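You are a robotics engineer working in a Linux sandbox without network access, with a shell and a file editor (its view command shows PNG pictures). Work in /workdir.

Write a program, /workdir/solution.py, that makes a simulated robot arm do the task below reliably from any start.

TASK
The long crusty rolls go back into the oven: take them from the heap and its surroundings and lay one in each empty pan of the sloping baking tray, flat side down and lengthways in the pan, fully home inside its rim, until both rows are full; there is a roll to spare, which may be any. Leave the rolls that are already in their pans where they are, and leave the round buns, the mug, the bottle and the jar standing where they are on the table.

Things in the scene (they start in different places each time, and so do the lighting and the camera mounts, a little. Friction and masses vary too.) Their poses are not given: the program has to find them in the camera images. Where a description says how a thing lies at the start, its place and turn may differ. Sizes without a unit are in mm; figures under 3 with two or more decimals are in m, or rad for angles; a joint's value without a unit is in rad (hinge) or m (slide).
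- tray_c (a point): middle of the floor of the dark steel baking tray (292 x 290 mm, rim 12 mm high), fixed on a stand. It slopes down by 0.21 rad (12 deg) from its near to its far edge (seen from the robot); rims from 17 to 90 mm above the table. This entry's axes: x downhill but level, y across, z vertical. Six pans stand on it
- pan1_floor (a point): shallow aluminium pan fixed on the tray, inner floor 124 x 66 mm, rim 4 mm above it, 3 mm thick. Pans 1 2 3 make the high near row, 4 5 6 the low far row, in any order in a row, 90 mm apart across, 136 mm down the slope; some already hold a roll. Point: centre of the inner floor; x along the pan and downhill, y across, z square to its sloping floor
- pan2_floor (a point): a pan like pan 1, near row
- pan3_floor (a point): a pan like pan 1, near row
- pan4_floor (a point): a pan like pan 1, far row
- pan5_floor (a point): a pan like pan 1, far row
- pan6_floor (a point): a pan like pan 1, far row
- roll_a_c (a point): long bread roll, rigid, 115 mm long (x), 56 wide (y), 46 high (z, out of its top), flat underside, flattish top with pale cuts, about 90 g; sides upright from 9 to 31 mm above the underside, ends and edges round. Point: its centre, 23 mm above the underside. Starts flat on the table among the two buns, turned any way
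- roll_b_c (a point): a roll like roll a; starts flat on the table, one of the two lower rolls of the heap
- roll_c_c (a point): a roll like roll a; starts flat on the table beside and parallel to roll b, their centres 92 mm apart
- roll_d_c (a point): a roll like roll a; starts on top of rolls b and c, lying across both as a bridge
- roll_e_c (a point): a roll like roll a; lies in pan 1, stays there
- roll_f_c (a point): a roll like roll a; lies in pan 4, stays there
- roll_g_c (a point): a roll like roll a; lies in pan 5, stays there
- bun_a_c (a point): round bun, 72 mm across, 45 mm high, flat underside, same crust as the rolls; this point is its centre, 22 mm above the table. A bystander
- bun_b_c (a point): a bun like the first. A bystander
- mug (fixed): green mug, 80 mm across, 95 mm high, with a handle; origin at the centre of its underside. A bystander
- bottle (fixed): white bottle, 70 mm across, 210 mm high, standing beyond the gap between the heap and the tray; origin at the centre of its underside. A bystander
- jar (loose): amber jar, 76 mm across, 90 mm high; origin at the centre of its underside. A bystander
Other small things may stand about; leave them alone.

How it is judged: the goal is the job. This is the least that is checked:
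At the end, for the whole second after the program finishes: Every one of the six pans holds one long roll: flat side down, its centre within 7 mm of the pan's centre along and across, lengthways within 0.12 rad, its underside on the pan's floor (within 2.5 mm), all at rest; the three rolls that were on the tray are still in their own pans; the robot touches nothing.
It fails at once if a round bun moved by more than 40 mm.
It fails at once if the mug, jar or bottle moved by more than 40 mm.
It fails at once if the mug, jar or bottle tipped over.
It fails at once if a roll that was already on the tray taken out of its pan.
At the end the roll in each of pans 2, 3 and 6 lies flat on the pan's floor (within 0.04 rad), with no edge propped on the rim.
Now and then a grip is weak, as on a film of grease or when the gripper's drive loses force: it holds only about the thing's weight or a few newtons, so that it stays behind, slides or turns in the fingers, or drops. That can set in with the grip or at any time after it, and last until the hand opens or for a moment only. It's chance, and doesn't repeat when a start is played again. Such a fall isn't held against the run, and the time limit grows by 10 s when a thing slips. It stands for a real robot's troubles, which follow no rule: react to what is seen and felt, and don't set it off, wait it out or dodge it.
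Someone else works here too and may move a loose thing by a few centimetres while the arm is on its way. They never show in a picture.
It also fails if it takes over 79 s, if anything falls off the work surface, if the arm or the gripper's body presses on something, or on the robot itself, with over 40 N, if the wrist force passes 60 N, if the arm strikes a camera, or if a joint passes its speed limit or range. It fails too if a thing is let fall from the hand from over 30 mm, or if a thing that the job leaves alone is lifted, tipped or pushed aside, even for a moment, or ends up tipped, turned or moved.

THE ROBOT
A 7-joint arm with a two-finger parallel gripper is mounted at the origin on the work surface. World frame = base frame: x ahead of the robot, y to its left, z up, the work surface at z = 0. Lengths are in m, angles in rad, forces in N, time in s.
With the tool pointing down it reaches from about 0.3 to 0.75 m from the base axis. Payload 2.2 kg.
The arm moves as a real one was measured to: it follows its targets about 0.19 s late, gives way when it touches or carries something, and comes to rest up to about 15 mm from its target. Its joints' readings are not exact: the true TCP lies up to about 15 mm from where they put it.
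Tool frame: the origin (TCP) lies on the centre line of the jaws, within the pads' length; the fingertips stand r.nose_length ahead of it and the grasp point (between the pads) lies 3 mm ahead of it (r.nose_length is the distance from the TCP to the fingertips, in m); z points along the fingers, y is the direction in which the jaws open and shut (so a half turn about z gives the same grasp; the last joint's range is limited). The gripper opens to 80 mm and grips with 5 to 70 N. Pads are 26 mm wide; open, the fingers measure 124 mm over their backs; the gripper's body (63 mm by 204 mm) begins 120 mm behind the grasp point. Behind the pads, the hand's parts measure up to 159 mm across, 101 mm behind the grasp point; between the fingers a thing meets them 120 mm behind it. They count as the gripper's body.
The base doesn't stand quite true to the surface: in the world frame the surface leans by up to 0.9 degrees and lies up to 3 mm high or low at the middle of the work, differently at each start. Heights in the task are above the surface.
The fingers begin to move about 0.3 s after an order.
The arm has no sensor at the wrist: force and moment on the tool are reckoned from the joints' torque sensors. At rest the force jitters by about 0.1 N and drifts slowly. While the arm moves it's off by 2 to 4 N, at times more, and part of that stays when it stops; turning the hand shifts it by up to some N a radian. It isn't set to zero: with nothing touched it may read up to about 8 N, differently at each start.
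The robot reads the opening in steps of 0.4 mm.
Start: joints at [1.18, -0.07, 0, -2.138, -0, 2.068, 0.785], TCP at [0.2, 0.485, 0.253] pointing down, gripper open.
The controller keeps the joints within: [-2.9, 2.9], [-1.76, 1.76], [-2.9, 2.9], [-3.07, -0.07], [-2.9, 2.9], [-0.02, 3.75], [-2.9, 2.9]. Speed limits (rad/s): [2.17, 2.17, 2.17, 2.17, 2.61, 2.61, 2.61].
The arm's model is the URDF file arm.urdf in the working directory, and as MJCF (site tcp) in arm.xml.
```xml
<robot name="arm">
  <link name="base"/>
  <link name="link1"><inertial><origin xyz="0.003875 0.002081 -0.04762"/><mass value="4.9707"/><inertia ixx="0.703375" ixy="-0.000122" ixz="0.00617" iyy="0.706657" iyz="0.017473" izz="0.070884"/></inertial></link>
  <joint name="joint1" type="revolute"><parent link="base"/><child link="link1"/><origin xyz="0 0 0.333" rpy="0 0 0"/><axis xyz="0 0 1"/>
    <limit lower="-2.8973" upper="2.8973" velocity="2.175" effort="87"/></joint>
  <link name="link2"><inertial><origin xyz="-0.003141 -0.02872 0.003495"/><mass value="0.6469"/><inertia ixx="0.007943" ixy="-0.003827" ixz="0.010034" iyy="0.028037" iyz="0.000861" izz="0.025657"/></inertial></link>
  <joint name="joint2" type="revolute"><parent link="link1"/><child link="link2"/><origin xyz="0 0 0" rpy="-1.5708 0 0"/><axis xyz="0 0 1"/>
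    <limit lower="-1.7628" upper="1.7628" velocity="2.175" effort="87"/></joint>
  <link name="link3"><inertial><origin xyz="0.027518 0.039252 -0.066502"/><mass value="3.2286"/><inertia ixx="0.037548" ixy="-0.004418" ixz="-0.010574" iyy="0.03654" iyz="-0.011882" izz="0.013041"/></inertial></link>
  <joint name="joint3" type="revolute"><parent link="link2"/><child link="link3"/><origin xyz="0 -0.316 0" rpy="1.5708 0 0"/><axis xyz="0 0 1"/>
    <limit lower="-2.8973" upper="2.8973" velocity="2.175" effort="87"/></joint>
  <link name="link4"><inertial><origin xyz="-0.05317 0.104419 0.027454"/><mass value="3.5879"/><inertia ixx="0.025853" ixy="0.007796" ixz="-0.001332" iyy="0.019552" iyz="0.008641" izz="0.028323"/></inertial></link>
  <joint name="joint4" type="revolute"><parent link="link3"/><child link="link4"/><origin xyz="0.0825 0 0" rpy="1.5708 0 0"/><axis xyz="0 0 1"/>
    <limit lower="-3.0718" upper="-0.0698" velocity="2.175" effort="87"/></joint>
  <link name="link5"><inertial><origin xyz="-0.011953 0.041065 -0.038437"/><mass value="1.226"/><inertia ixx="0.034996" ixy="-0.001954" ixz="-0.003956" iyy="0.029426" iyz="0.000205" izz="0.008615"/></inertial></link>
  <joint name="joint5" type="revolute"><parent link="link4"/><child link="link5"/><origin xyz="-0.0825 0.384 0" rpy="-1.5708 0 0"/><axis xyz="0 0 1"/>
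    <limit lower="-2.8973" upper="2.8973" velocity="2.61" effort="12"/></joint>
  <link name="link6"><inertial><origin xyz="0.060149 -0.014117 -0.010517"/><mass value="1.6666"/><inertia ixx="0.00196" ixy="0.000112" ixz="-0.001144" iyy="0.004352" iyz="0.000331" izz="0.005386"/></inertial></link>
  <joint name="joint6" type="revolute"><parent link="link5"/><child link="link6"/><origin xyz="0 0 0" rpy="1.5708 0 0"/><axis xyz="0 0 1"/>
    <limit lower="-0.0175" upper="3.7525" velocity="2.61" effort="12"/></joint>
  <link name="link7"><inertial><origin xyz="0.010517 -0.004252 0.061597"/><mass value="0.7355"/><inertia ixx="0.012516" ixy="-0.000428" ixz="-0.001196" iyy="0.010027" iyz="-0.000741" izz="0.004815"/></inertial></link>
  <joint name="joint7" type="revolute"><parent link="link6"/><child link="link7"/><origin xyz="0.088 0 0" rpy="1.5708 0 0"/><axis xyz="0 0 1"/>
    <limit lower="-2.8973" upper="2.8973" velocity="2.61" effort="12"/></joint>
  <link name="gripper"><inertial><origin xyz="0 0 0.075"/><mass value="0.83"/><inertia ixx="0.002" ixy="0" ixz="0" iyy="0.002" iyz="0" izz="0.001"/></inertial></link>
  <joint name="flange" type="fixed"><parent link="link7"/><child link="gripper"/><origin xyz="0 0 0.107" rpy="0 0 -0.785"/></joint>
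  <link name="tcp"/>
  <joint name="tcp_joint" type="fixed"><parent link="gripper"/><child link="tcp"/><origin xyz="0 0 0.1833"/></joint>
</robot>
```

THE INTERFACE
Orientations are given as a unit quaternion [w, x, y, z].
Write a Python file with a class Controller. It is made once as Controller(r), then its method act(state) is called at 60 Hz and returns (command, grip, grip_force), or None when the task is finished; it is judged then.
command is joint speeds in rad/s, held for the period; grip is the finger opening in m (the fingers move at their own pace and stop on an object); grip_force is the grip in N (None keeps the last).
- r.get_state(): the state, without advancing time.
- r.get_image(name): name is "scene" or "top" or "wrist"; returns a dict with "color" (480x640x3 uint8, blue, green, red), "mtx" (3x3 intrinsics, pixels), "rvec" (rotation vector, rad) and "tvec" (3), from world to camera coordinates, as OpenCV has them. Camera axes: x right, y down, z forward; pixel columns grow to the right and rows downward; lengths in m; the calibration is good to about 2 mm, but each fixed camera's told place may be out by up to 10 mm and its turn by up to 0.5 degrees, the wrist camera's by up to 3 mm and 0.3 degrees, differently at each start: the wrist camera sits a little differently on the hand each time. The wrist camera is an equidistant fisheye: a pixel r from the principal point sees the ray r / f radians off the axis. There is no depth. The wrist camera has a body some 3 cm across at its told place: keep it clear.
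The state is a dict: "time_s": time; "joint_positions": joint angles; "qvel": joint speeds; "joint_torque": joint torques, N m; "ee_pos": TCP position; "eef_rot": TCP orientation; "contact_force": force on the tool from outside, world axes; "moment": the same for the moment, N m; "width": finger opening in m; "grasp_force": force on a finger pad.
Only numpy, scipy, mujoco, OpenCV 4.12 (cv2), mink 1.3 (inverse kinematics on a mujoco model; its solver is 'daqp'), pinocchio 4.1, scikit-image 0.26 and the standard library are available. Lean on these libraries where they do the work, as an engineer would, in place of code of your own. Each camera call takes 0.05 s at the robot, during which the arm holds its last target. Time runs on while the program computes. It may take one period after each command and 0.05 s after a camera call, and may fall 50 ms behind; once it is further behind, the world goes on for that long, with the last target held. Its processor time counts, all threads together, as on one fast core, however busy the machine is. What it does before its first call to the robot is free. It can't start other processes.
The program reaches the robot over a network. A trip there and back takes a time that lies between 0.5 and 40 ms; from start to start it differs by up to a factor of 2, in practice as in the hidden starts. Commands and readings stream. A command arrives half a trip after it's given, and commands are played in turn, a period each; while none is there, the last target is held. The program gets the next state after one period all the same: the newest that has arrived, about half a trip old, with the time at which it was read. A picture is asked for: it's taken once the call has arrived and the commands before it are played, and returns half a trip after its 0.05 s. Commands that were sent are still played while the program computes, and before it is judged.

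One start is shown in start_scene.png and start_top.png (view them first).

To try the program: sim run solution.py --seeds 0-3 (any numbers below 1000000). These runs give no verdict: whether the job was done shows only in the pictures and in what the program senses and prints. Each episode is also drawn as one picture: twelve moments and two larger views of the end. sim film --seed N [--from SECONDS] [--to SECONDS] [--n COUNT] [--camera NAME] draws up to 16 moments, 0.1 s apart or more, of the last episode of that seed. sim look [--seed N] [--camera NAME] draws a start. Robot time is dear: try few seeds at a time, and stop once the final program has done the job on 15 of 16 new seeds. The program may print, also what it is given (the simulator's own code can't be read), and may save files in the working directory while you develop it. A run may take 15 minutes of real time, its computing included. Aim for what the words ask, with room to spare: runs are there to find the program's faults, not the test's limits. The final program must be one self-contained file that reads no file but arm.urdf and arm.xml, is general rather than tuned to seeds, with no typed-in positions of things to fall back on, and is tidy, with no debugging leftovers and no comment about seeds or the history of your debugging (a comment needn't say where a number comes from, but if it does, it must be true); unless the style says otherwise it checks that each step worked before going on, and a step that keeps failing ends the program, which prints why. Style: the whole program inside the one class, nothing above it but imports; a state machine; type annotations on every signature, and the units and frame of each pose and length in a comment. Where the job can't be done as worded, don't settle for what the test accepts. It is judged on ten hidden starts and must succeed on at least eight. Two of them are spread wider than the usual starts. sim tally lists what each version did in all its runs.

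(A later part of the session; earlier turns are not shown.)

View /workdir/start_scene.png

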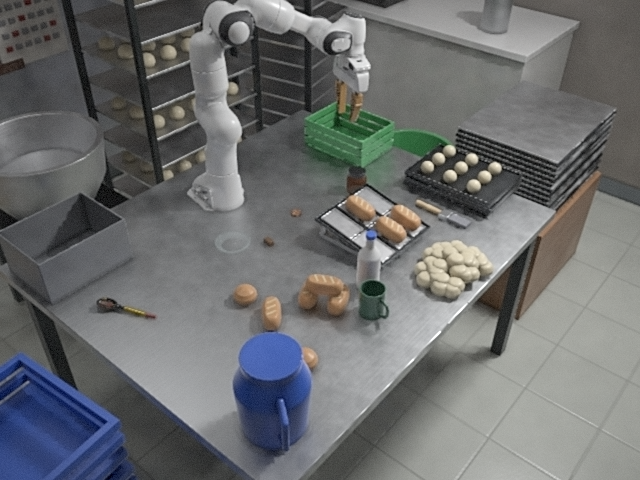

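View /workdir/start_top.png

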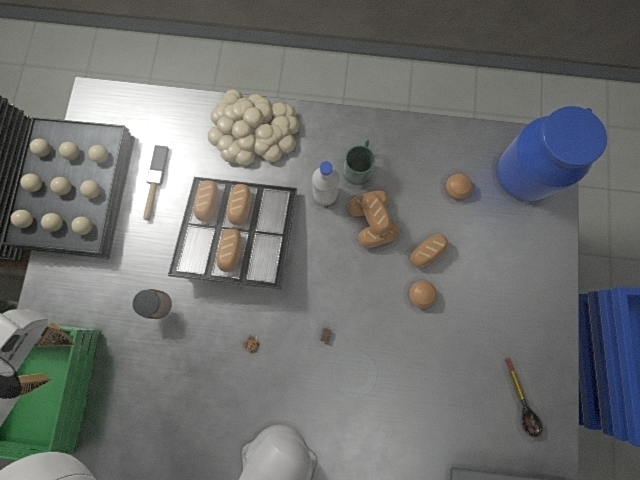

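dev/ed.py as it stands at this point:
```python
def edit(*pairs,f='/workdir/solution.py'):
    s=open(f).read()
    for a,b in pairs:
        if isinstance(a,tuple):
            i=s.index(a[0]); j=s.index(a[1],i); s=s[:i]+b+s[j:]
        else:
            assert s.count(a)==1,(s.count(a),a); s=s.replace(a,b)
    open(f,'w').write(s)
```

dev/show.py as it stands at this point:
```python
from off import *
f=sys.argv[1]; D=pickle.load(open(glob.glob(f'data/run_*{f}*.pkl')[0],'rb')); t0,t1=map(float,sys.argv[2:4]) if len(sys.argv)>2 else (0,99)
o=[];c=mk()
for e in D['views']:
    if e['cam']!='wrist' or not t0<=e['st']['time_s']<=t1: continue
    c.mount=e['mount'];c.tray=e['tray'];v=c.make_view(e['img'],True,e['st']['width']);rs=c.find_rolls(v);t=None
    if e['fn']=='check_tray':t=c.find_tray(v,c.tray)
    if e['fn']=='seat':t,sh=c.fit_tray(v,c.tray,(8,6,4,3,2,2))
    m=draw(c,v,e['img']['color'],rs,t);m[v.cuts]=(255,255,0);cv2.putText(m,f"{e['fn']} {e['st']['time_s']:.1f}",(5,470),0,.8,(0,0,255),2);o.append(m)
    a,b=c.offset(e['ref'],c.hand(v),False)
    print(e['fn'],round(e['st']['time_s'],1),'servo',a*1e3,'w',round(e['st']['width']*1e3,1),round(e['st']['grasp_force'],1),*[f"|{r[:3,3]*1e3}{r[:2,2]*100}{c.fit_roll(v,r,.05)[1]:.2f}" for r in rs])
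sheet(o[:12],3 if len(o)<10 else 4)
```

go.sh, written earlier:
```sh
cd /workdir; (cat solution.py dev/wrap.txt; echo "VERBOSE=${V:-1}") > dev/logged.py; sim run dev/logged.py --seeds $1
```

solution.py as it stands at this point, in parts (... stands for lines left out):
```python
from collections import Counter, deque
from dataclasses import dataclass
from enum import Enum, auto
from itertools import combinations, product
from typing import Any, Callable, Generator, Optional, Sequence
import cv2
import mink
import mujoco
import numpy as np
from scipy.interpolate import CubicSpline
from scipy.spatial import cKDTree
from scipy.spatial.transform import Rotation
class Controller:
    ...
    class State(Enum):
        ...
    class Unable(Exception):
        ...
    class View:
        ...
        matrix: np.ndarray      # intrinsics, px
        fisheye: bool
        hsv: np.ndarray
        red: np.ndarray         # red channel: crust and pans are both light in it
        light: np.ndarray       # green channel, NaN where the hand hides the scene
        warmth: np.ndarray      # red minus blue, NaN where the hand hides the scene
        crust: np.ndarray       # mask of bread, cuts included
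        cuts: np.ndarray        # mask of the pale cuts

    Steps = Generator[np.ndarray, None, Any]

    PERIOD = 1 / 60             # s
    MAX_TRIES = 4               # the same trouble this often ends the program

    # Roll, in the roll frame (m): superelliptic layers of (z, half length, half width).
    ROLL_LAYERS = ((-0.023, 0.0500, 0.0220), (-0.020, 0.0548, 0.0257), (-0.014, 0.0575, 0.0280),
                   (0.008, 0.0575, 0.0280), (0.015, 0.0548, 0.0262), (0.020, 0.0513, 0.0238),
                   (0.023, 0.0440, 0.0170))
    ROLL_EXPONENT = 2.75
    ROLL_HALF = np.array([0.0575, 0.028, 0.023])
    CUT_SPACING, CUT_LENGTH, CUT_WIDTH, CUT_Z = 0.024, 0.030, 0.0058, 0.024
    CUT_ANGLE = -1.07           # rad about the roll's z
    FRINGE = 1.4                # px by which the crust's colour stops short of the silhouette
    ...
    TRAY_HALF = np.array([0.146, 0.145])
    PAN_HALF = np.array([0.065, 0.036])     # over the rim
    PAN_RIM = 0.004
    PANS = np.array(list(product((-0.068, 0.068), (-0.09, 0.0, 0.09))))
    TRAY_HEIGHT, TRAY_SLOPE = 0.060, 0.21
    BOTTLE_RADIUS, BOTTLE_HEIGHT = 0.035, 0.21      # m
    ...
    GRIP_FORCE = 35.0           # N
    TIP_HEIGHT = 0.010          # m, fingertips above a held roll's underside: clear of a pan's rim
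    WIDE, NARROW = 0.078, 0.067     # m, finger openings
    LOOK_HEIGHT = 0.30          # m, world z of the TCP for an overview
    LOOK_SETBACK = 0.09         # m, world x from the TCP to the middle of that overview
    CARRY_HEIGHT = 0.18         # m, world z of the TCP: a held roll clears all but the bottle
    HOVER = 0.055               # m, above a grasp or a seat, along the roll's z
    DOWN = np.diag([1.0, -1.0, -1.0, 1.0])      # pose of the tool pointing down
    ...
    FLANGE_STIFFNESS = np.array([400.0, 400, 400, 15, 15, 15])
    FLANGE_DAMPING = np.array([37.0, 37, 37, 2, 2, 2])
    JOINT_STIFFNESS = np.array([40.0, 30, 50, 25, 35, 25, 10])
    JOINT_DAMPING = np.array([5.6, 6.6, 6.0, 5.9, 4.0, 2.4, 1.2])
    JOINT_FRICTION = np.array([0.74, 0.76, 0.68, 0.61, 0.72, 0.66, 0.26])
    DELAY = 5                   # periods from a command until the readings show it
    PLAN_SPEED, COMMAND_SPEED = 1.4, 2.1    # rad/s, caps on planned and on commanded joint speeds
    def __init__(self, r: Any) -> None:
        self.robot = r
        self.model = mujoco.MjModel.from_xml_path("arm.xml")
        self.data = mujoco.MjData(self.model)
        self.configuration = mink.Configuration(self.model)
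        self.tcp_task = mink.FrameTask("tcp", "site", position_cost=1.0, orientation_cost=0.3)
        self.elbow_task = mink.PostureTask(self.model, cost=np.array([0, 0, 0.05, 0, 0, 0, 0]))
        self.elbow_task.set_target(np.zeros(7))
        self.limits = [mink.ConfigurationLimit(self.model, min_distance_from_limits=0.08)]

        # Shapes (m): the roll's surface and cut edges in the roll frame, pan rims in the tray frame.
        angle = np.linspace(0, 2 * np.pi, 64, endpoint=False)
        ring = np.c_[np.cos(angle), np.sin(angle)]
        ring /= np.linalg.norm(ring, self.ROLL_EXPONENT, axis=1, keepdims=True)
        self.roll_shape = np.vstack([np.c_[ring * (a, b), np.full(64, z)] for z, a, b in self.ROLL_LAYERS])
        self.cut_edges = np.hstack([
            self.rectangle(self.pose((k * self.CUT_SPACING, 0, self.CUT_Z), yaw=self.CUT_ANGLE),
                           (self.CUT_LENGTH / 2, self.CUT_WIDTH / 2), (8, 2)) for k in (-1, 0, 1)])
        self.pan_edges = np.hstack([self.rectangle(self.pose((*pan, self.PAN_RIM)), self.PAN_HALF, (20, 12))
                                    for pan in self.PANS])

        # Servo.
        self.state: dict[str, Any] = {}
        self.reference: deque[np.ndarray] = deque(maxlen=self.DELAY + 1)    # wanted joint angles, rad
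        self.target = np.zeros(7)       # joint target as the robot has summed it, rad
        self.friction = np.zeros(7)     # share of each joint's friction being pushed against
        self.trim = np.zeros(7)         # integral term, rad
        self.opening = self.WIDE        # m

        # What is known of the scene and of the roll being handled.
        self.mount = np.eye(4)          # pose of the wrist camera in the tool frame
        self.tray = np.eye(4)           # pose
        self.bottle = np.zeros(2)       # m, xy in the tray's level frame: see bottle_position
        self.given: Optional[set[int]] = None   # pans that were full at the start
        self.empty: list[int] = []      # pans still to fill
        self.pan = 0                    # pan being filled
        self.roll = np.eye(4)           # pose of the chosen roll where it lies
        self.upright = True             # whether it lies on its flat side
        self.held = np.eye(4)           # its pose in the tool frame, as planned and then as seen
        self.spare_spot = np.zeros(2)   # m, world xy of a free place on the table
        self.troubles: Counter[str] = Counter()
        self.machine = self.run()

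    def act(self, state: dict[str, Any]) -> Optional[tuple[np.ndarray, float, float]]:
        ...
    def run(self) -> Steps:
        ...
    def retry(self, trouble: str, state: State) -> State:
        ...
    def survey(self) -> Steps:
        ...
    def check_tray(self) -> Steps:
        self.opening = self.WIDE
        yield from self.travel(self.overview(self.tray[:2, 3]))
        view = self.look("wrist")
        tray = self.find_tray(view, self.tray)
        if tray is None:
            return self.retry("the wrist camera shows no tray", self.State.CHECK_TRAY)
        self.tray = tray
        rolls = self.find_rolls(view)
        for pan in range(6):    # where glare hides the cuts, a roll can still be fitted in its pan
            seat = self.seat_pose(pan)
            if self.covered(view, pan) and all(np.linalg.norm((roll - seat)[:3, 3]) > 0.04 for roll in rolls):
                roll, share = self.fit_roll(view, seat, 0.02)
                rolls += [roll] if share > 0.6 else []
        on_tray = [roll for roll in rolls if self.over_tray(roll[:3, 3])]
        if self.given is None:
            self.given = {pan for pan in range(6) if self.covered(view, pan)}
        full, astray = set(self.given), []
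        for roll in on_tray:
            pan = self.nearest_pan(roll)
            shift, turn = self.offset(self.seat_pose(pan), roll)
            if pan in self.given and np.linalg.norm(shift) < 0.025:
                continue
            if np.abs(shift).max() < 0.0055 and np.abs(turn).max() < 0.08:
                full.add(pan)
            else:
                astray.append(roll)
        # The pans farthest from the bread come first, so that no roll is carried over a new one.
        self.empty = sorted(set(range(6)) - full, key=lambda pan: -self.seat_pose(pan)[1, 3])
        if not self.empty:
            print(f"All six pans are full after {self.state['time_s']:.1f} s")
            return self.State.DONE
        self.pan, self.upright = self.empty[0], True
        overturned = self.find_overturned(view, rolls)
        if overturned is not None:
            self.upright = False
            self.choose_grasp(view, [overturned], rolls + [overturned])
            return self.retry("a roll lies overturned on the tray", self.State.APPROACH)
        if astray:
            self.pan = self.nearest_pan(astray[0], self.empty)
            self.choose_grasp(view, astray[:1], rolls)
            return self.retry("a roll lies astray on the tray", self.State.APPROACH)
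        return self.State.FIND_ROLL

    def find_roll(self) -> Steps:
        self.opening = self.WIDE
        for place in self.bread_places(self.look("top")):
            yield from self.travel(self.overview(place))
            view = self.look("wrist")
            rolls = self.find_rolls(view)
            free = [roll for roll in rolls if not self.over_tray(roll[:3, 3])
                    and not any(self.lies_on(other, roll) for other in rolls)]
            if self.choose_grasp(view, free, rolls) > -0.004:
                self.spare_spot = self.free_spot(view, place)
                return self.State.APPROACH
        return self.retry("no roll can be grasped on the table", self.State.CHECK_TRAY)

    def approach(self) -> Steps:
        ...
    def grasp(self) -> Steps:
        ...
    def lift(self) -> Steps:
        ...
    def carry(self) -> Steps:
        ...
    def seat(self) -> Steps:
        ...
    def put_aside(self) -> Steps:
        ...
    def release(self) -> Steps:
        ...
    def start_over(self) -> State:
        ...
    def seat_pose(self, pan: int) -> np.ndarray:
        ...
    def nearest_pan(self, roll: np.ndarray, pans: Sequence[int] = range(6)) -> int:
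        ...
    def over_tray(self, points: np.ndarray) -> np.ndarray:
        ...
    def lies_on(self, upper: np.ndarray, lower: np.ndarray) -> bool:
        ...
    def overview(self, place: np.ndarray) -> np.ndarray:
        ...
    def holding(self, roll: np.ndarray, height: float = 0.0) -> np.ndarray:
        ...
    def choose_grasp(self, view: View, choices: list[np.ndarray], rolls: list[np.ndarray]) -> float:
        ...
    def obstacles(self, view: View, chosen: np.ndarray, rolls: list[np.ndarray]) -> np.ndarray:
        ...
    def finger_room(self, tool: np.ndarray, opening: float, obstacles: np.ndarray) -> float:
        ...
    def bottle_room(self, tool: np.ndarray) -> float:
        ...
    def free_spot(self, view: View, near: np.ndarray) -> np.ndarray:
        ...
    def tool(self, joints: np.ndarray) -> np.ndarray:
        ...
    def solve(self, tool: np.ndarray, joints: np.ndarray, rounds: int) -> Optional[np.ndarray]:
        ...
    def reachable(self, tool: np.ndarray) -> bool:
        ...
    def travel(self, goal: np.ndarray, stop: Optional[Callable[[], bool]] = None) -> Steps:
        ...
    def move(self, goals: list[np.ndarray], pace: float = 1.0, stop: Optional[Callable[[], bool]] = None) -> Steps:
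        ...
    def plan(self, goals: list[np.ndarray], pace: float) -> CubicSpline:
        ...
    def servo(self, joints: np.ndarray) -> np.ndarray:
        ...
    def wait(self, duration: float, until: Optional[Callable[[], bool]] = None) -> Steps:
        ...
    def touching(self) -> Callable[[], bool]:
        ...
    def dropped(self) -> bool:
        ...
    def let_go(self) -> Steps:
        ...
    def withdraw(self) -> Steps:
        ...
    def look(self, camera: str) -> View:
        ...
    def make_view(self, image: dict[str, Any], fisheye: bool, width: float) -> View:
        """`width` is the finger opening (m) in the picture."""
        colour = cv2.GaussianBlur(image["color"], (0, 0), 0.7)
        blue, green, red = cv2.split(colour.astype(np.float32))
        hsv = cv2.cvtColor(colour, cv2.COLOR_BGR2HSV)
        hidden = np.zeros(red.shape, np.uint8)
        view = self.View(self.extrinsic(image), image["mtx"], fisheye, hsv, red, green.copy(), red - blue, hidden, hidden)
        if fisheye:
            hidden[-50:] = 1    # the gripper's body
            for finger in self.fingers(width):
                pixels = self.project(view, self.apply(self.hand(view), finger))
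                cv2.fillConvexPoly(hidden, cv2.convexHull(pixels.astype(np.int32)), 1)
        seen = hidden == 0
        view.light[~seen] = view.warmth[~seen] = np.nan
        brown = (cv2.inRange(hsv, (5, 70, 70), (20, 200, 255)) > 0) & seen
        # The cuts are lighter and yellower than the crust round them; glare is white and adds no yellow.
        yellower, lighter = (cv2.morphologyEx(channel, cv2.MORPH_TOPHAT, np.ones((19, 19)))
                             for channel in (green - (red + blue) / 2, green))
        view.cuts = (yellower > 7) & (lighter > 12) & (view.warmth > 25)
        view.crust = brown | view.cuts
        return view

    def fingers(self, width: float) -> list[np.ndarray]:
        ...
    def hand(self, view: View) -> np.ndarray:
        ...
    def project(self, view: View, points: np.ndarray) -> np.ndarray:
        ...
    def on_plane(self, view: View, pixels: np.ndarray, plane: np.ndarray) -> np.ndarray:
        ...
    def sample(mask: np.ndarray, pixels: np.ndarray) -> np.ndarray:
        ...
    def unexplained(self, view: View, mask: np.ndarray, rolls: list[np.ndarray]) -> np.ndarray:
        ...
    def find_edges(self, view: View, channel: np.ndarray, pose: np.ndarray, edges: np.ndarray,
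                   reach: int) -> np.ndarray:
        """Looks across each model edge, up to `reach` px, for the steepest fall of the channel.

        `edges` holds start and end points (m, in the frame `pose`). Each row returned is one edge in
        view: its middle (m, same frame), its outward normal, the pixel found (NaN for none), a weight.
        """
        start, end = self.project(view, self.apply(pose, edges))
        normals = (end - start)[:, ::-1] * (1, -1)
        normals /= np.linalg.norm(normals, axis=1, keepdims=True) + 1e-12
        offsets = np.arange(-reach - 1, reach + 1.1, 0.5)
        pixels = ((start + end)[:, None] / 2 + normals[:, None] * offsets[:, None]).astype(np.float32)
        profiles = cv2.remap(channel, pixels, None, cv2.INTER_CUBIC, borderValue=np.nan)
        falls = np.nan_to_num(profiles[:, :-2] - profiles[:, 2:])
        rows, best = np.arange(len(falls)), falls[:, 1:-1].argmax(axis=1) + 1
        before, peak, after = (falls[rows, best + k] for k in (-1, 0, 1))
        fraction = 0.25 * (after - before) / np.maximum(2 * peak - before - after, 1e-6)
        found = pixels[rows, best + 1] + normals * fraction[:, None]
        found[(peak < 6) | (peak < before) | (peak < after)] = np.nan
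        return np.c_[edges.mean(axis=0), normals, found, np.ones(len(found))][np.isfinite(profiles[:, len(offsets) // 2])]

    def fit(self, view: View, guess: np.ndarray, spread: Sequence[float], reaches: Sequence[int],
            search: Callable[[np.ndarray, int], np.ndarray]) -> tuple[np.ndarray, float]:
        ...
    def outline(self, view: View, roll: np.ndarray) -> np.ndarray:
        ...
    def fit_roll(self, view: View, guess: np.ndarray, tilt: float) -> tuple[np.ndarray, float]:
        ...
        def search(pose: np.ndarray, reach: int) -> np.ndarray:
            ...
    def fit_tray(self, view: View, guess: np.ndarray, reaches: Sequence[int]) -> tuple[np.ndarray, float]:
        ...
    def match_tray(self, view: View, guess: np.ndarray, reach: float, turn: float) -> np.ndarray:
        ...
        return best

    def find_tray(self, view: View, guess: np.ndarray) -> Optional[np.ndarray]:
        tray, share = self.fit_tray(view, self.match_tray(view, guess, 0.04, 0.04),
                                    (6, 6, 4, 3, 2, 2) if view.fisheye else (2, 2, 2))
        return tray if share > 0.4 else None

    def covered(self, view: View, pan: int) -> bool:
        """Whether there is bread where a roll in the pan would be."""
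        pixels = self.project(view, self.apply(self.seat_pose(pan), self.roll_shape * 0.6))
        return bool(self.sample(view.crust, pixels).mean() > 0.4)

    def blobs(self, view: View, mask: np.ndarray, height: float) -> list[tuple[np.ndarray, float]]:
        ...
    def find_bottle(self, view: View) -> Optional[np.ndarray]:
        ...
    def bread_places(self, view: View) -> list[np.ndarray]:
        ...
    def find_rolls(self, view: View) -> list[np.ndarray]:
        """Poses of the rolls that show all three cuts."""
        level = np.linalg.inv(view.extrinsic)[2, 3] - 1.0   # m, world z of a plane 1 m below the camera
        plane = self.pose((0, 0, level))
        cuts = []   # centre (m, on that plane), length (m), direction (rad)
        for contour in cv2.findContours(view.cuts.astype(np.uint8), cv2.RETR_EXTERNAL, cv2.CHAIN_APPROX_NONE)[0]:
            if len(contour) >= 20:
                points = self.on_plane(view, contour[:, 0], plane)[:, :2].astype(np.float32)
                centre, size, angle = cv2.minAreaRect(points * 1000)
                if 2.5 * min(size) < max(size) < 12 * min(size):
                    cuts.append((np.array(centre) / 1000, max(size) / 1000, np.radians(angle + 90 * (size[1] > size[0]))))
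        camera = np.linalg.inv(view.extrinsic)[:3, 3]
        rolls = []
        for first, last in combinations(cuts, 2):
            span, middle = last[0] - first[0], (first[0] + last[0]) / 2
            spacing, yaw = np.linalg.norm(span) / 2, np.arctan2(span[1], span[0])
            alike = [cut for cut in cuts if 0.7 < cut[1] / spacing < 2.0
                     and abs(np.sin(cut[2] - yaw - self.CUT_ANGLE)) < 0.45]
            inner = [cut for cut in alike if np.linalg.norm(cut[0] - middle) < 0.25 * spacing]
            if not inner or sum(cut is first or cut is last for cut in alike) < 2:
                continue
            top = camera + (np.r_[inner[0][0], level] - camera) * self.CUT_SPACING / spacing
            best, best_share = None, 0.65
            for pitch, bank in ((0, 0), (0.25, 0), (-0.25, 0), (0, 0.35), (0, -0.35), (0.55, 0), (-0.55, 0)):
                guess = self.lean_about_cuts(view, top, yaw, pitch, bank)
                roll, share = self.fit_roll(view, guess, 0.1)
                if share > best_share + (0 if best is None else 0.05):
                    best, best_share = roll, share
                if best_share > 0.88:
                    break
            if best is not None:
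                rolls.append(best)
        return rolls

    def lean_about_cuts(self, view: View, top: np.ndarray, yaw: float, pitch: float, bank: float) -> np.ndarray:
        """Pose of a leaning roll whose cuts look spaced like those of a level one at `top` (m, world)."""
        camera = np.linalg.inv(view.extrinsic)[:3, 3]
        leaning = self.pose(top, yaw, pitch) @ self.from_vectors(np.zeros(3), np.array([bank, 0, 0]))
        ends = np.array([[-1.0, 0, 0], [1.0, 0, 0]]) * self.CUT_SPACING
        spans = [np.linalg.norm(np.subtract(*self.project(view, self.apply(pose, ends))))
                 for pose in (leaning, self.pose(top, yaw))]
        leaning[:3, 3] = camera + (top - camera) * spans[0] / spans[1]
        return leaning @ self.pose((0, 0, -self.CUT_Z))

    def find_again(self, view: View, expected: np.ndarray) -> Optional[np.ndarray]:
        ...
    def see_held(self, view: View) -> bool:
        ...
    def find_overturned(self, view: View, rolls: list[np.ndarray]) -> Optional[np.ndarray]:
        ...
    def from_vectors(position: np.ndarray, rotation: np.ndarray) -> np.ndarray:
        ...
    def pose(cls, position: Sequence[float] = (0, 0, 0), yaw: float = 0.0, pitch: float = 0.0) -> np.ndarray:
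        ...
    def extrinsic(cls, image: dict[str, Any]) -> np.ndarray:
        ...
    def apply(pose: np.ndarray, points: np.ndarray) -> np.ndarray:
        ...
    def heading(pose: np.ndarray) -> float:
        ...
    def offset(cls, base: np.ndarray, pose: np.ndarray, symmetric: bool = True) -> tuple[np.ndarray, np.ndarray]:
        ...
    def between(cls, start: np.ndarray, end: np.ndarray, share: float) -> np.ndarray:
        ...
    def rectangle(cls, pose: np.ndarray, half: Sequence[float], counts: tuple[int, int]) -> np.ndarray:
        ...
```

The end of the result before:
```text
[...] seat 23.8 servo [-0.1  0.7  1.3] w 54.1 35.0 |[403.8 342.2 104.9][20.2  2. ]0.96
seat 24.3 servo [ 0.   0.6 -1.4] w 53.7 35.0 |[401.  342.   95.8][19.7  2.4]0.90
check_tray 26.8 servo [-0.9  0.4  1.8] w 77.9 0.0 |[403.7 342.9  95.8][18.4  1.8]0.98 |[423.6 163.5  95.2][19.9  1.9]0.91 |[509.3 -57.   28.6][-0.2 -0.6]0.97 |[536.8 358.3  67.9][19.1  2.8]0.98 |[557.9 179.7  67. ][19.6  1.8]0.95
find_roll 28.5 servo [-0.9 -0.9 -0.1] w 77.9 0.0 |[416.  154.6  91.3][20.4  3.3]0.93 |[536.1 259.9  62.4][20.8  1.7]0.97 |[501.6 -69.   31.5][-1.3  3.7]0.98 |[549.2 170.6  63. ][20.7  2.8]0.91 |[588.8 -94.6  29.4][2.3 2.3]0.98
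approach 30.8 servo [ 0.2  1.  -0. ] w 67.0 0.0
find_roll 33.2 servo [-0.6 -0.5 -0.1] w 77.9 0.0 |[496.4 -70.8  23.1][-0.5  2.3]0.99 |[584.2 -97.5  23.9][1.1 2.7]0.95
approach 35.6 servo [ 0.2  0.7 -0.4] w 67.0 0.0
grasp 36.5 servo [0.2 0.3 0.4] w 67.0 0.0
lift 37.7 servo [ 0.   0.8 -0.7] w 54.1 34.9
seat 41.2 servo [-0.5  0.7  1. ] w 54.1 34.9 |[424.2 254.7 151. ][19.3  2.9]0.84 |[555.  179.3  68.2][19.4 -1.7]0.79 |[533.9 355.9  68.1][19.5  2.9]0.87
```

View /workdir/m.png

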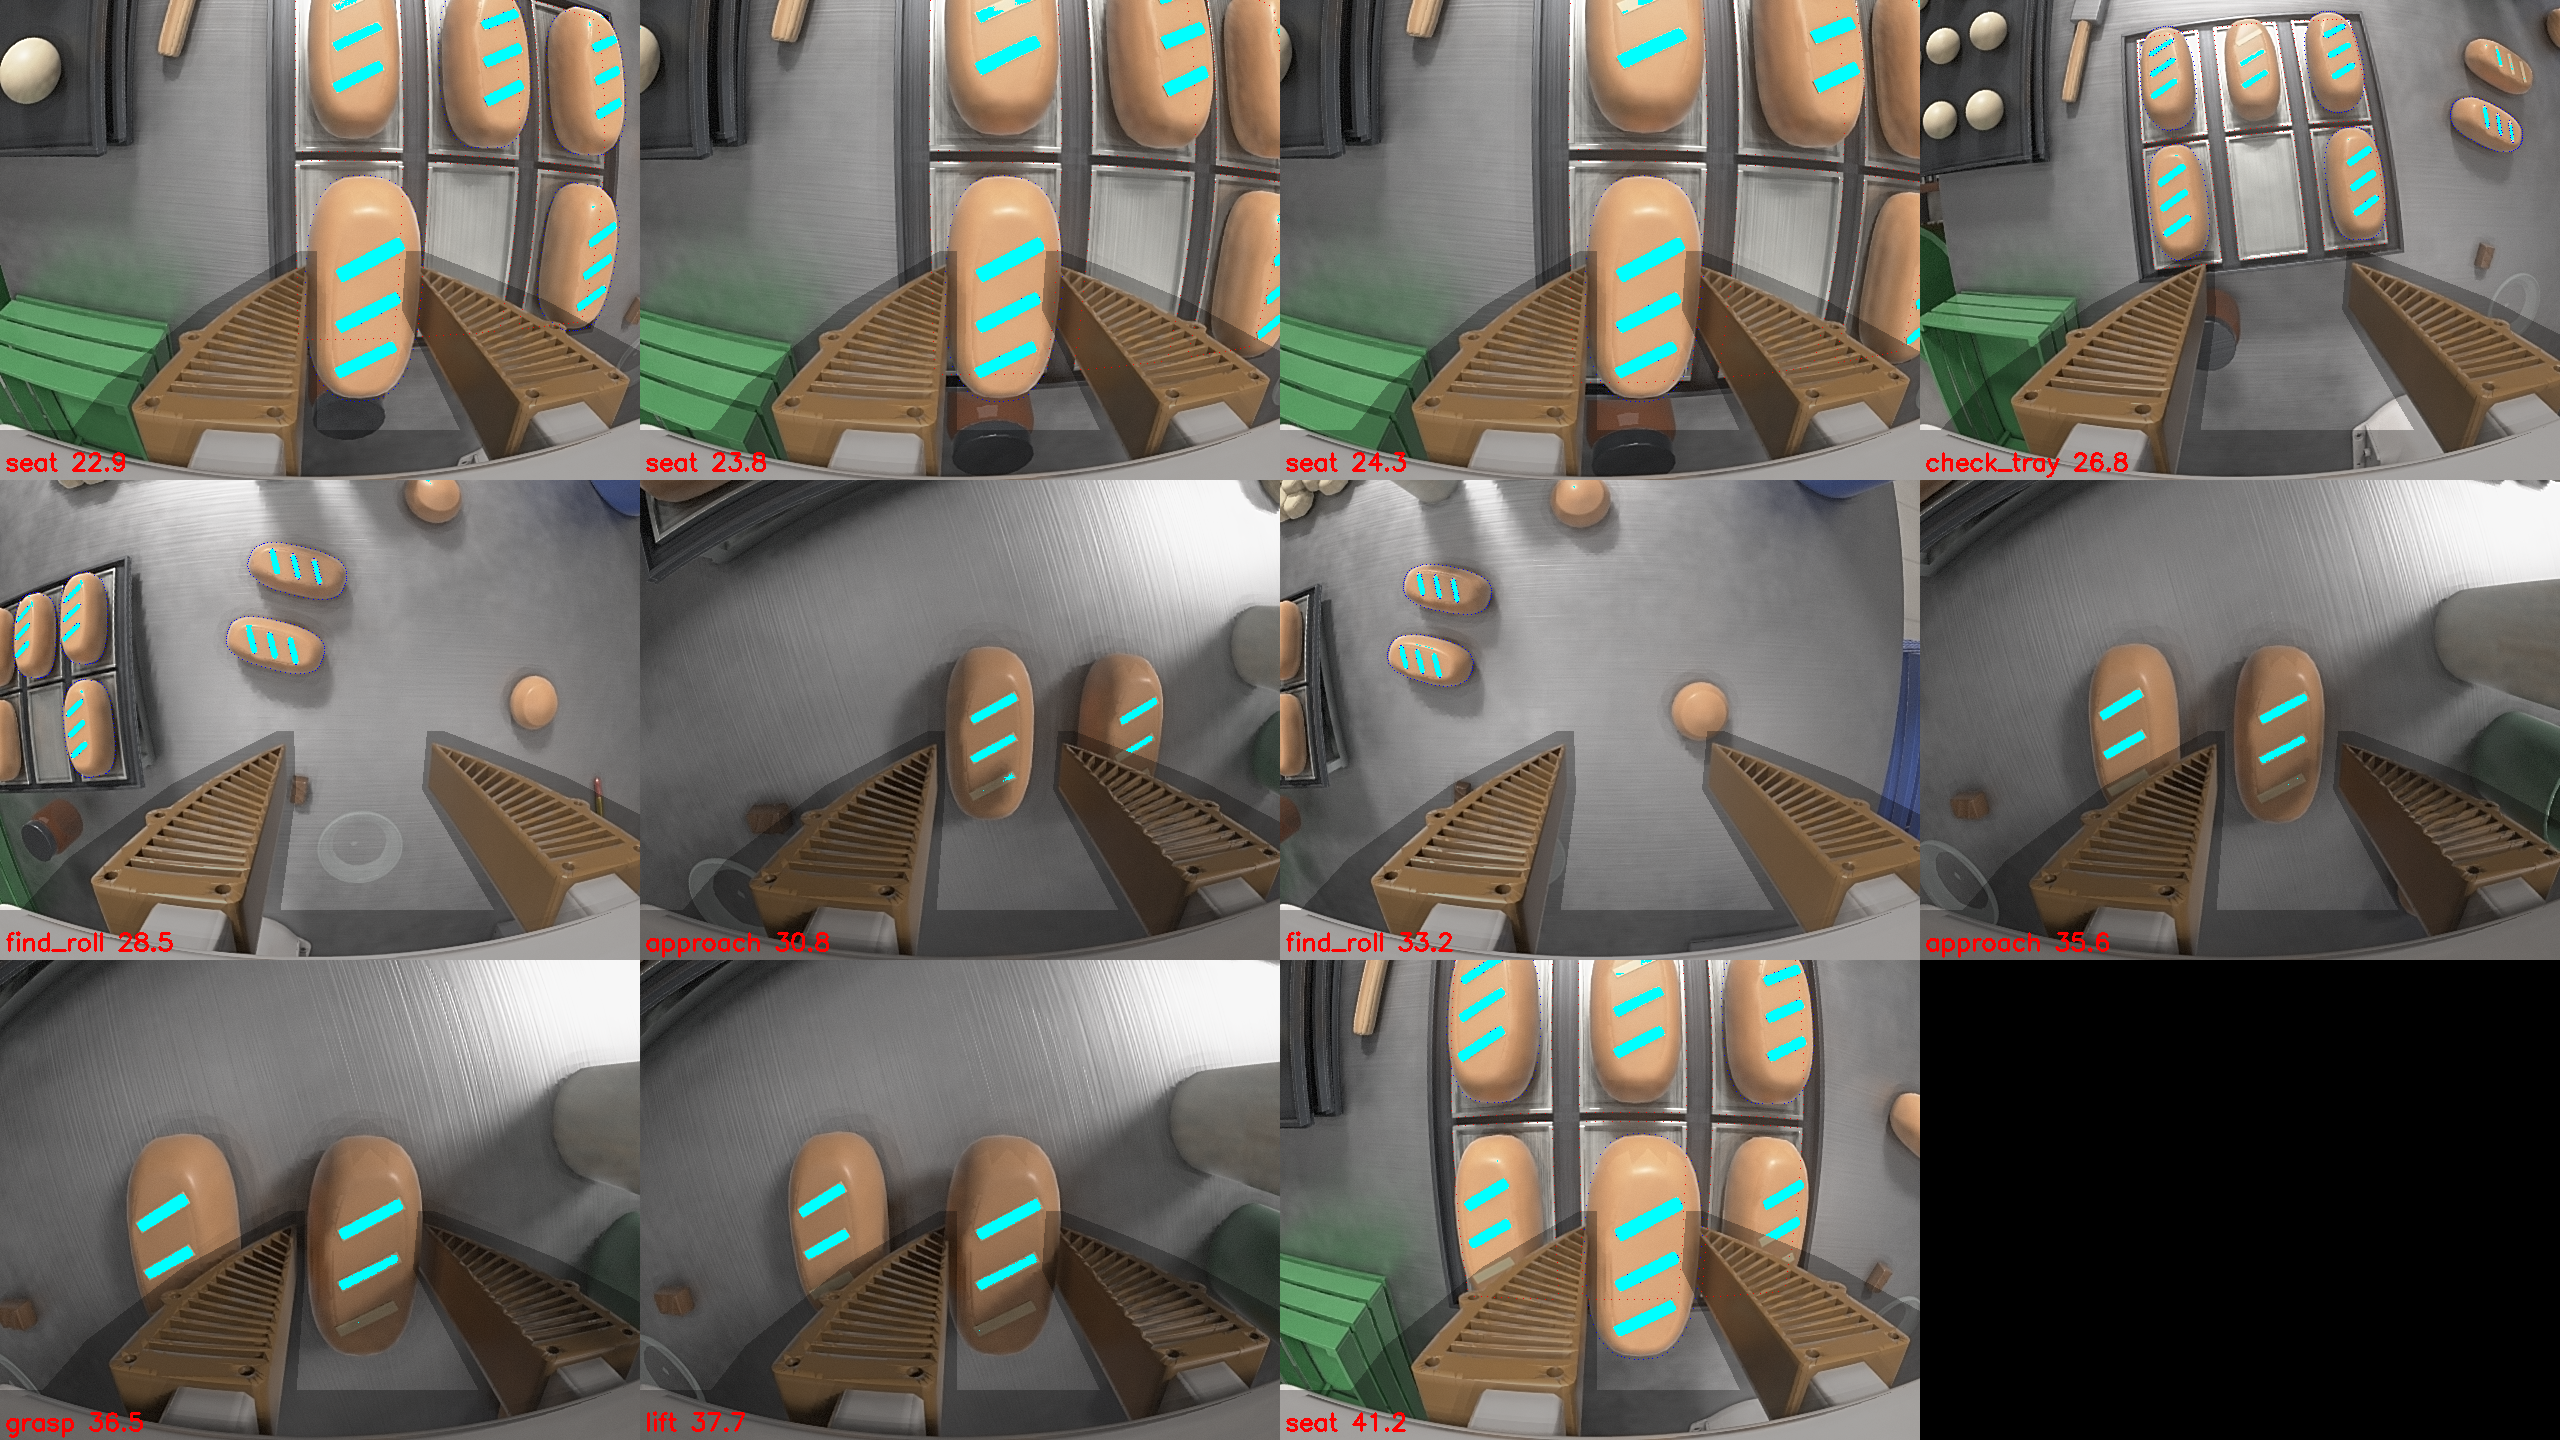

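```bash
cd /workdir/dev; python - <<'E'
from ed import edit
edit(
("        cuts: np.ndarray        # mask of the pale cuts\n","        cuts: np.ndarray        # how strongly each pixel looks like a pale cut\n"),
('''        view.cuts = (yellower > 7) & (lighter > 12) & (view.warmth > 25)
        view.crust = brown | view.cuts
''','''        view.cuts = yellower * ((lighter > 0.06 * green) & (view.warmth > 18))
        view.crust = brown | (view.cuts > 5)
'''),
("found[(peak < 6) |","found[(peak < 2.5 + 0.015 * profiles[rows, best]) |"),
(("        for contour in cv2.findContours(view.cuts","        camera = np.linalg.inv(view.extrinsic)[:3, 3]\n        rolls"),'''        for strength in (7, 4.5, 3, 11):    # shadow and glare each need a threshold of their own
            mask = cv2.morphologyEx((view.cuts > strength).astype(np.uint8), cv2.MORPH_OPEN, np.ones((2, 2)))
            for contour in cv2.findContours(mask, cv2.RETR_EXTERNAL, cv2.CHAIN_APPROX_NONE)[0]:
                if len(contour) < 20:
                    continue
                outline = (self.on_plane(view, contour[:, 0], plane)[:, :2] * 1000).astype(np.float32)  # mm
                centre, size, angle = cv2.minAreaRect(outline)
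                centre, length = np.array(centre) / 1000, max(size) / 1000
                if (2.5 * min(size) < max(size) < 12 * min(size) and cv2.contourArea(outline) > 0.6 * np.prod(size)
                        and all(np.linalg.norm(centre - cut[0]) > 0.4 * length for cut in cuts)):
                    cuts.append((centre, length, np.radians(angle + 90 * (size[1] > size[0]))))
'''),
('''        return self.State.FIND_ROLL

    def find_roll''','''        self.places = self.bread_places(self.look("top"))
        return self.State.FIND_ROLL

    def find_roll'''),
('for place in self.bread_places(self.look("top")):','for place in self.places:'),
("        self.roll = np.eye(4)  ","        self.places: list[np.ndarray] = []      # m, world xy: where to look for a roll\n        self.roll = np.eye(4)  "),
)
E
cd ..; sed -i 's/m\[v.cuts\]=/m[v.cuts>4.5]=/' dev/show.py; python dev/show.py 8831 22 42; time sh dev/go.sh 2-5
```

```text
seat 22.9 servo [-0.5  1.1  1.9] w 54.1 35.0 |[413.9 343.6 150.8][20.3  3.1]0.84 |[422.2 161.5  93.8][20.4  1.7]0.98 |[556.4 178.1  66.6][20.4  1.9]0.96 |[543.4 267.7  67.9][19.   2.6]0.96 |[535.2 357.5  69.3][19.1  0.8]0.99
seat 23.8 servo [-0.1  0.7  1.3] w 54.1 35.0 |[403.8 342.2 104.8][20.1  2.1]0.96
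seat 24.3 servo [ 0.   0.6 -1.4] w 53.7 35.0 |[401.  342.   95.8][19.7  2.5]0.91
check_tray 26.8 servo [-0.9  0.4  1.8] w 77.9 0.0 |[403.7 342.8  95.9][18.6  2. ]0.99 |[423.5 163.3  95.1][20.   2.6]0.98 |[509.4 -57.4  28.2][-0.4 -0.4]1.00 |[536.9 358.5  67.5][18.9  2.3]1.00 |[544.5 269.1  68. ][20.   2.3]1.00 |[557.7 179.9  67.6][19.6  1.5]0.98 |[598.  -84.6  27.9][ 0.1 -0.3]0.99
find_roll 28.5 servo [-0.9 -0.9 -0.1] w 77.9 0.0 |[416.  154.7  91.3][20.5  3.2]1.00 |[536.  259.1  63.2][21.   1.9]0.97 |[501.6 -69.1  31.5][-1.2  3.8]0.98 |[549.2 170.7  62.8][20.6  2.8]0.99 |[588.7 -94.6  29.6][2.3 2. ]0.98
approach 30.8 servo [ 0.2  1.  -0. ] w 67.0 0.0 |[500.2 -65.5  27.5][ 0.5 -0.2]0.98
find_roll 33.2 servo [-0.6 -0.5 -0.1] w 77.9 0.0 |[496.3 -71.1  23.5][-0.3  2.6]1.00 |[584.4 -97.   23. ][1.  2.5]0.99
approach 35.6 servo [ 0.2  0.7 -0.4] w 67.0 0.0 |[587.6 -94.   27.3][1.4 0.8]0.93
grasp 36.5 servo [0.2 0.3 0.4] w 67.0 0.0 |[587.1 -93.4  27. ][0.6 1.1]0.84
lift 37.7 servo [ 0.   0.8 -0.7] w 54.1 34.9 |[587.2 -93.2  53. ][0.7 1.6]0.82
seat 41.2 servo [-0.5  0.7  1. ] w 54.1 34.9 |[424.2 254.8 150.9][19.2  2.7]0.85 |[555.3 177.8  67.1][19.1  1.9]0.97 |[534.  356.5  67.5][19.2  1.5]0.97
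seed 2: ran (42.68 s, 0.28 s of it while the program computed)
  peaks (forces smoothed over 0.04 s; joint_speed as a share of its limit): {'wrist_N': 6.1, 'joint_speed': 0.64}; upsets: ['roll_a was moved 19 mm at 6.2 s']
  printed:
    All six pans are full after 41.0 s
    run_1799219707_11160
    SURVEY@0.0 
    CHECK_TRAY@0.0 FIND_ROLL@2.0 (n2 [ 479.7 -214.3   70.9] yaw-1.5 lean-0.0 op0.078 room171 bot171,237 pan1) APPROACH@3.9 GRASP@6.5 LIFT@8.3 CARRY@8.8 SEAT@11.4 [ 1.1  1.5 53.1][-0.3  4.  -1.5] [ 1.  -1.1  9.3][ 0.3  1.  -0.5] [ 0.6 -0.  -0.2][ 0.5 -1.  -0. ] RELEASE@12.8 
    CHECK_TRAY@14.1 FIND_ROLL@15.2 (n3 [ 640.9 -224.2   26.9] yaw-1.5 lean-0.0 op0.078 room61 bot124,199 pan0) APPROACH@17.1 GRASP@20.0 LIFT@21.7 CARRY@22.3 SEAT@24.8 [ 3.1  2.5 54.7][-0.8  1.1 -0.6] [ 1.6 -1.   9.7][-0.6 -0.   0. ] [ 0.6 -0.4 -1. ][ 0.3 -0.1  0.1] RELEASE@26.2 
    CHECK_TRAY@27.4 FIND_ROLL@28.7 (n2 [ 466.6 -260.    26.1] yaw-0.0 lean-0.0 op0.067 room11 bot209,74 pan3) APPROACH@30.7 GRASP@32.1 LIFT@33.8 CARRY@34.3 SEAT@36.7 [ 2.4  4.9 57.3][-1.2  0.4 -0.1] [ 1.3 -1.5  9.2][-0.6  0.1 -0.2] [-0.1 -0.3 -0.7][-0.3 -1.2  0.1] RELEASE@38.1 
    CHECK_TRAY@39.3
     end 0 [ 0.4 -1.1 -4.3] [ 1.7 -1.7  0.8] 1.0 end 1 [-0.8 -0.2  1.8] [ 1.1 -0.6 -0.8] 0.98 end 3 [ 1.1 -1.1 -2.5] [ 0.8 -2.5  0.6] 1.0
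seed 3: ran (41.68 s, 0.28 s of it while the program computed)
  peaks (forces smoothed over 0.04 s; joint_speed as a share of its limit): {'wrist_N': 6.34, 'joint_speed': 0.68}; upsets: ['roll_a was moved 25 mm at 4.4 s']
  printed:
    All six pans are full after 40.0 s
    run_1799219707_11161
    SURVEY@0.0 
    CHECK_TRAY@0.0 FIND_ROLL@2.0 (n1 [ 543.6 -175.2   73.2] yaw0.0 lean-0.0 op0.078 room77 bot77,214 pan2) APPROACH@3.7 GRASP@5.1 LIFT@6.8 CARRY@7.4 SEAT@9.6 [-0.9 -0.8 51. ][-1.   5.9 -1. ] [ 1.8  0.1 10.9][-0.1  1.1 -0.3] [-0.  -0.6 -0.3][ 0.3  0.1 -0.3] RELEASE@11.0 
    CHECK_TRAY@12.2 FIND_ROLL@13.5 (n3 [ 371.2 -361.1   22.2] yaw-0.5 lean-0.0 op0.078 room105 bot308,94 pan4) APPROACH@15.2 GRASP@16.8 LIFT@18.5 CARRY@19.0 SEAT@22.2 [ 1.6  2.5 56.4][-0.3  0.4 -0.2] [ 1.9 -0.3  9.4][-0.4  0.1 -0.2] [-0.4  0.1 -1. ][-0.1 -1.8 -0.5] RELEASE@23.7 
    CHECK_TRAY@24.9 FIND_ROLL@26.9 (n2 [ 589.2 -180.2   28. ] yaw-1.5 lean-0.0 op0.067 room11 bot35,89 pan0) APPROACH@28.6 GRASP@31.5 LIFT@33.1 CARRY@33.6 SEAT@36.0 [ 4.   2.5 54.2][-0.1  0.1 -0.1] [ 0.9 -1.   9.5][ 0.8  1.9 -0.5] [ 1.7 -0.6  0.1][ 0.1 -0.7  0.2] RELEASE@37.5 
    CHECK_TRAY@38.7
     end 0 [ 0.1 -1.3 -4. ] [ 0.1 -2.9  0.8] 1.0 end 2 [-1.6 -1.1  0.2] [-1.9 -2.6 -1.2] 0.98 end 4 [-0.8  0.4  3.1] [-0.1 -2.2 -0. ] 0.98
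seed 4: ran (42.38 s, 0.28 s of it while the program computed)
  peaks (forces smoothed over 0.04 s; joint_speed as a share of its limit): {'wrist_N': 5.35, 'joint_speed': 0.61}
  printed:
    All six pans are full after 40.7 s
    run_1799219707_11162
    SURVEY@0.0 
    CHECK_TRAY@0.0 FIND_ROLL@2.0 (n2 [ 518.9 -141.9   74.1] yaw1.3 lean-0.0 op0.078 room106 bot106,301 pan1) APPROACH@3.8 GRASP@6.1 LIFT@7.8 CARRY@8.3 SEAT@12.1 [ 0.1  2.2 55.5][ 0.1  3.4 -1.5] [ 1.1 -0.8  9.2][-0.5 -0.2 -0.3] [ 0.2 -0.3 -0.8][-0.1 -0.6 -0.1] RELEASE@13.6 
    CHECK_TRAY@14.8 FIND_ROLL@15.9 (n3 [ 667.4 -218.7   29.1] yaw-1.0 lean-0.0 op0.078 room31 bot31,199 pan4) APPROACH@17.8 GRASP@19.9 LIFT@21.6 CARRY@22.1 SEAT@24.8 [ 1.2  3.  51. ][ 0.9  0.6 -0.7] [ 1.2  1.2 14.3][-0.3 -0.3  0.1] [ 0.3 -0.3 -1. ][-0.5 -0.9 -0. ] RELEASE@26.2 
    CHECK_TRAY@27.4 FIND_ROLL@29.1 (n2 [ 519.7 -191.    31. ] yaw-0.1 lean-0.0 op0.067 room12 bot127,260 pan0) APPROACH@30.9 GRASP@32.4 LIFT@34.0 CARRY@34.6 SEAT@36.8 [ 3.1  2.2 54.7][-1.9 -0.1  0.4] [ 0.8 -1.2  8.9][ 0.2  1.  -0.6] [ 0.3 -0.  -0.8][ 0.9  0.2 -0.4] RELEASE@38.2 
    CHECK_TRAY@39.4
     end 0 [ 0.4  0.1 -3.2] [ 1.1 -0.1  0.4] 0.99 end 1 [-0.7  0.2  0.3] [ 1.6  2.  -0.1] 1.0 end 4 [ 2.1  0.1 -2.6] [ 0.7 -1.1  0.8] 0.95
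seed 5: ran (41.33 s, 0.25 s of it while the program computed)
  peaks (forces smoothed over 0.04 s; joint_speed as a share of its limit): {'wrist_N': 3.54, 'joint_speed': 0.68}
  printed:
    All six pans are full after 39.7 s
    run_1799219707_11164
    SURVEY@0.0 
    CHECK_TRAY@0.0 FIND_ROLL@2.0 (n2 [ 400.4 -220.9   69.6] yaw-1.5 lean-0.0 op0.078 room245 bot245,276 pan2) APPROACH@3.9 GRASP@6.5 LIFT@8.2 CARRY@8.7 SEAT@11.4 [ 0.6  0.1 55.2][-1.   3.5 -0.8] [ 0.8 -0.5  8.6][ 0.8  0.3 -0.3] [ 0.2 -0.1 -1.3][ 0.2 -0.6  0.1] RELEASE@12.9 
    CHECK_TRAY@14.1 FIND_ROLL@15.3 (n3 [ 563.3 -386.6   23.1] yaw0.0 lean-0.0 op0.078 room77 bot259,187 pan5) APPROACH@17.1 GRASP@18.9 LIFT@20.6 CARRY@21.1 SEAT@23.9 [ 0.5  2.2 56.7][-1.9  0.6  0.3] [ 1.  -1.4  9.2][-0.6 -0.2  0.1] [-0.2 -0.6 -0.8][ 0.2 -0.3 -0. ] RELEASE@25.4 
    CHECK_TRAY@26.6 FIND_ROLL@28.2 (n2 [ 401.3 -175.7   25. ] yaw0.1 lean-0.0 op0.067 room12 bot235,188 pan0) APPROACH@30.0 GRASP@31.4 LIFT@33.0 CARRY@33.7 SEAT@35.7 [ 3.  2. 56.][0.  0.5 0.2] [ 1.1 -1.2  9.4][ 0.1  1.3 -0.5] [-0.  -0.7 -1.1][0.3 0.2 0.1] RELEASE@37.1 
    CHECK_TRAY@38.3
     end 0 [ 0.2 -1.6 -3.4] [ 0.3 -2.4  0. ] 1.0 end 2 [-0.5 -1.3  2. ] [-0.  -0.4 -0.5] 0.99 end 5 [-0.6 -1.2  3.7] [-0.6 -1.7 -1.8] 0.96
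seed 2 drawn, picture: /workdir/pics/film_12_2.png
seed 3 drawn, picture: /workdir/pics/film_12_3.png
seed 4 drawn, picture: /workdir/pics/film_12_4.png
seed 5 drawn, picture: /workdir/pics/film_12_5.png
4 run

real	0m58.266s
user	0m0.028s
sys	0m0.013s
```

```bash
cd /workdir/dev; python - <<'E'
from ed import edit
edit(
('''            shift, turn = self.offset(self.seat_pose(pan), roll)
            if pan in self.given and np.linalg.norm(shift) < 0.025:
                continue
            if np.abs(shift).max() < 0.0055 and np.abs(turn).max() < 0.08:
''','''            if pan in self.given and np.linalg.norm((roll - self.seat_pose(pan))[:3, 3]) < 0.025:
                continue
            if self.is_home(view, roll, pan):
'''),
("    def covered(",'''    def is_home(self, view: View, roll: np.ndarray, pan: int) -> bool:
        """Whether a roll lies so well within the pan that it can't be on the rim."""
        seat = self.seat_pose(pan)
        shift, turn = self.offset(seat, roll)
        # Depth is the least sure measure, so the place is read where the line of sight meets the seat.
        place = self.apply(np.linalg.inv(seat), self.on_plane(view, self.project(view, roll[:3, 3]), seat))
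        return bool(np.abs(place).max() < 0.005 and abs(shift[2]) < 0.012 and np.abs(turn).max() < 0.08)

    def covered('''),
)
E
cd ..; time V=0 sh dev/go.sh 6-13 | grep -v drawn
```

```text
seed 6: ran (44.99 s, 0.29 s of it while the program computed)
  peaks (forces smoothed over 0.04 s; joint_speed as a share of its limit): {'wrist_N': 13.43, 'joint_speed': 0.66}
  printed:
    9.7 s: the roll slid in the fingers
    All six pans are full after 43.4 s
    run_1799219779_19645
     end 1 [-0.1 -0.2  1.9] [ 0.9 -0.7 -0.6] 1.0 end 2 [-0.4 -1.   0.9] [-1.5 -1.4 -1.2] 1.0 end 4 [-0.  -0.2 -1.2] [ 0.6 -0.6  0.1] 0.99
seed 7: ran (60.29 s, 0.38 s of it while the program computed)
  peaks (forces smoothed over 0.04 s; joint_speed as a share of its limit): {'wrist_N': 14.18, 'joint_speed': 0.64}
  printed:
    42.6 s: a roll lies astray on the tray
    44.2 s: the roll is no longer where it was seen
    45.9 s: a roll lies astray on the tray
    55.7 s: the roll would not line up with its pan
    All six pans are full after 58.5 s
    run_1799219779_19646
     end 0 [-0.1 -2.  -4.4] [ 1.7 -1.2  0.6] 1.0 end 1 [-0.8 -0.5  1.4] [ 1.4 -0.6 -0.4] 0.98 end 3 [ 1.8  3.6 -3.2] [ 2.  -2.7  1.6] 0.99
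seed 8: ran (43.75 s, 0.23 s of it while the program computed)
  peaks (forces smoothed over 0.04 s; joint_speed as a share of its limit): {'wrist_N': 5.15, 'joint_speed': 0.68}; upsets: ['roll_a was moved 16 mm at 5.1 s']
  printed:
    All six pans are full after 42.1 s
    run_1799219779_19644
     end 0 [ 0.1 -1.2 -2.3] [-0.5 -0.6  0.4] 1.0 end 2 [-1.1 -1.2  0.8] [-2.4 -1.1 -0.5] 0.98 end 4 [ 1.3 -0.6  0.1] [ 0.  -1.4  0.6] 0.98
seed 9: ran (46.31 s, 0.31 s of it while the program computed)
  peaks (forces smoothed over 0.04 s; joint_speed as a share of its limit): {'wrist_N': 5.45, 'joint_speed': 0.67}; upsets: ['roll_a was moved 22 mm at 19.5 s']
  printed:
    20.4 s: the roll is no longer where it was seen
    All six pans are full after 44.6 s
    run_1799219779_19648
     end 0 [ 0.7 -0.2 -3.5] [-0.3 -1.5 -0.4] 1.0 end 2 [-0.  -0.8 -1.3] [-1.   0.  -0.8] 0.97 end 5 [-0.3  0.  -0.1] [-1.  -0.2 -0.7] 0.98
seed 10: ran (42.33 s, 0.26 s of it while the program computed)
  peaks (forces smoothed over 0.04 s; joint_speed as a share of its limit): {'wrist_N': 5.17, 'joint_speed': 0.67}
  printed:
    All six pans are full after 40.7 s
    run_1799219839_26159
     end 0 [ 0.2 -1.3 -2.6] [ 0.4 -0.3  0.6] 1.0 end 2 [-0.4 -0.6  1.3] [-1.1 -0.9 -1.2] 0.98 end 5 [ 1.1 -0.7 -0.5] [-1.1 -1.1 -0.1] 1.0
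seed 11: ran (45.63 s, 0.28 s of it while the program computed)
  peaks (forces smoothed over 0.04 s; joint_speed as a share of its limit): {'wrist_N': 4.08, 'joint_speed': 0.61}
  printed:
    32.0 s: the roll is no longer where it was seen
    36.0 s: the roll is no longer where it was seen
    40.0 s: the roll is no longer where it was seen
    Gave up in APPROACH: the roll is no longer where it was seen, 4 times
    run_1799219840_26162
     end 0 [0. 0. 0.] [0. 0. 0.] 0.0 end 1 [-1.  -1.4 -4. ] [  1.    0.2 -16.5] 0.15 end 4 [-4.3  2.1  7.4] [-0.3  0.8 -2. ] 0.51
seed 12: ran (41.8 s, 0.27 s of it while the program computed)
  peaks (forces smoothed over 0.04 s; joint_speed as a share of its limit): {'wrist_N': 4.22, 'joint_speed': 0.64}
  printed:
    All six pans are full after 40.1 s
    run_1799219840_26167
     end 1 [-0.6 -0.4 -0.1] [-0.  -1.  -0.1] 1.0 end 2 [-0.8 -1.1 -0.7] [-1.3 -1.7 -0.3] 1.0 end 4 [ 0.6 -0.7  1.9] [-0.3 -2.   0.7] 0.99
seed 13: ran (40.83 s, 0.25 s of it while the program computed)
  peaks (forces smoothed over 0.04 s; joint_speed as a share of its limit): {'wrist_N': 5.11, 'joint_speed': 0.64}; upsets: ['roll_a was moved 32 mm at 5.2 s']
  printed:
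    All six pans are full after 39.2 s
    run_1799219856_27936
     end 0 [-0.  -1.3 -3.3] [-0.6 -1.2  0.3] 1.0 end 2 [ 0.1 -0.4 -1.3] [-1.3 -0.6 -0.4] 1.0 end 3 [ 3.  -1.7 -4.1] [-0.4 -2.1  1. ] 0.97
8 run

real	2m16.277s
user	0m0.039s
sys	0m0.010s
```

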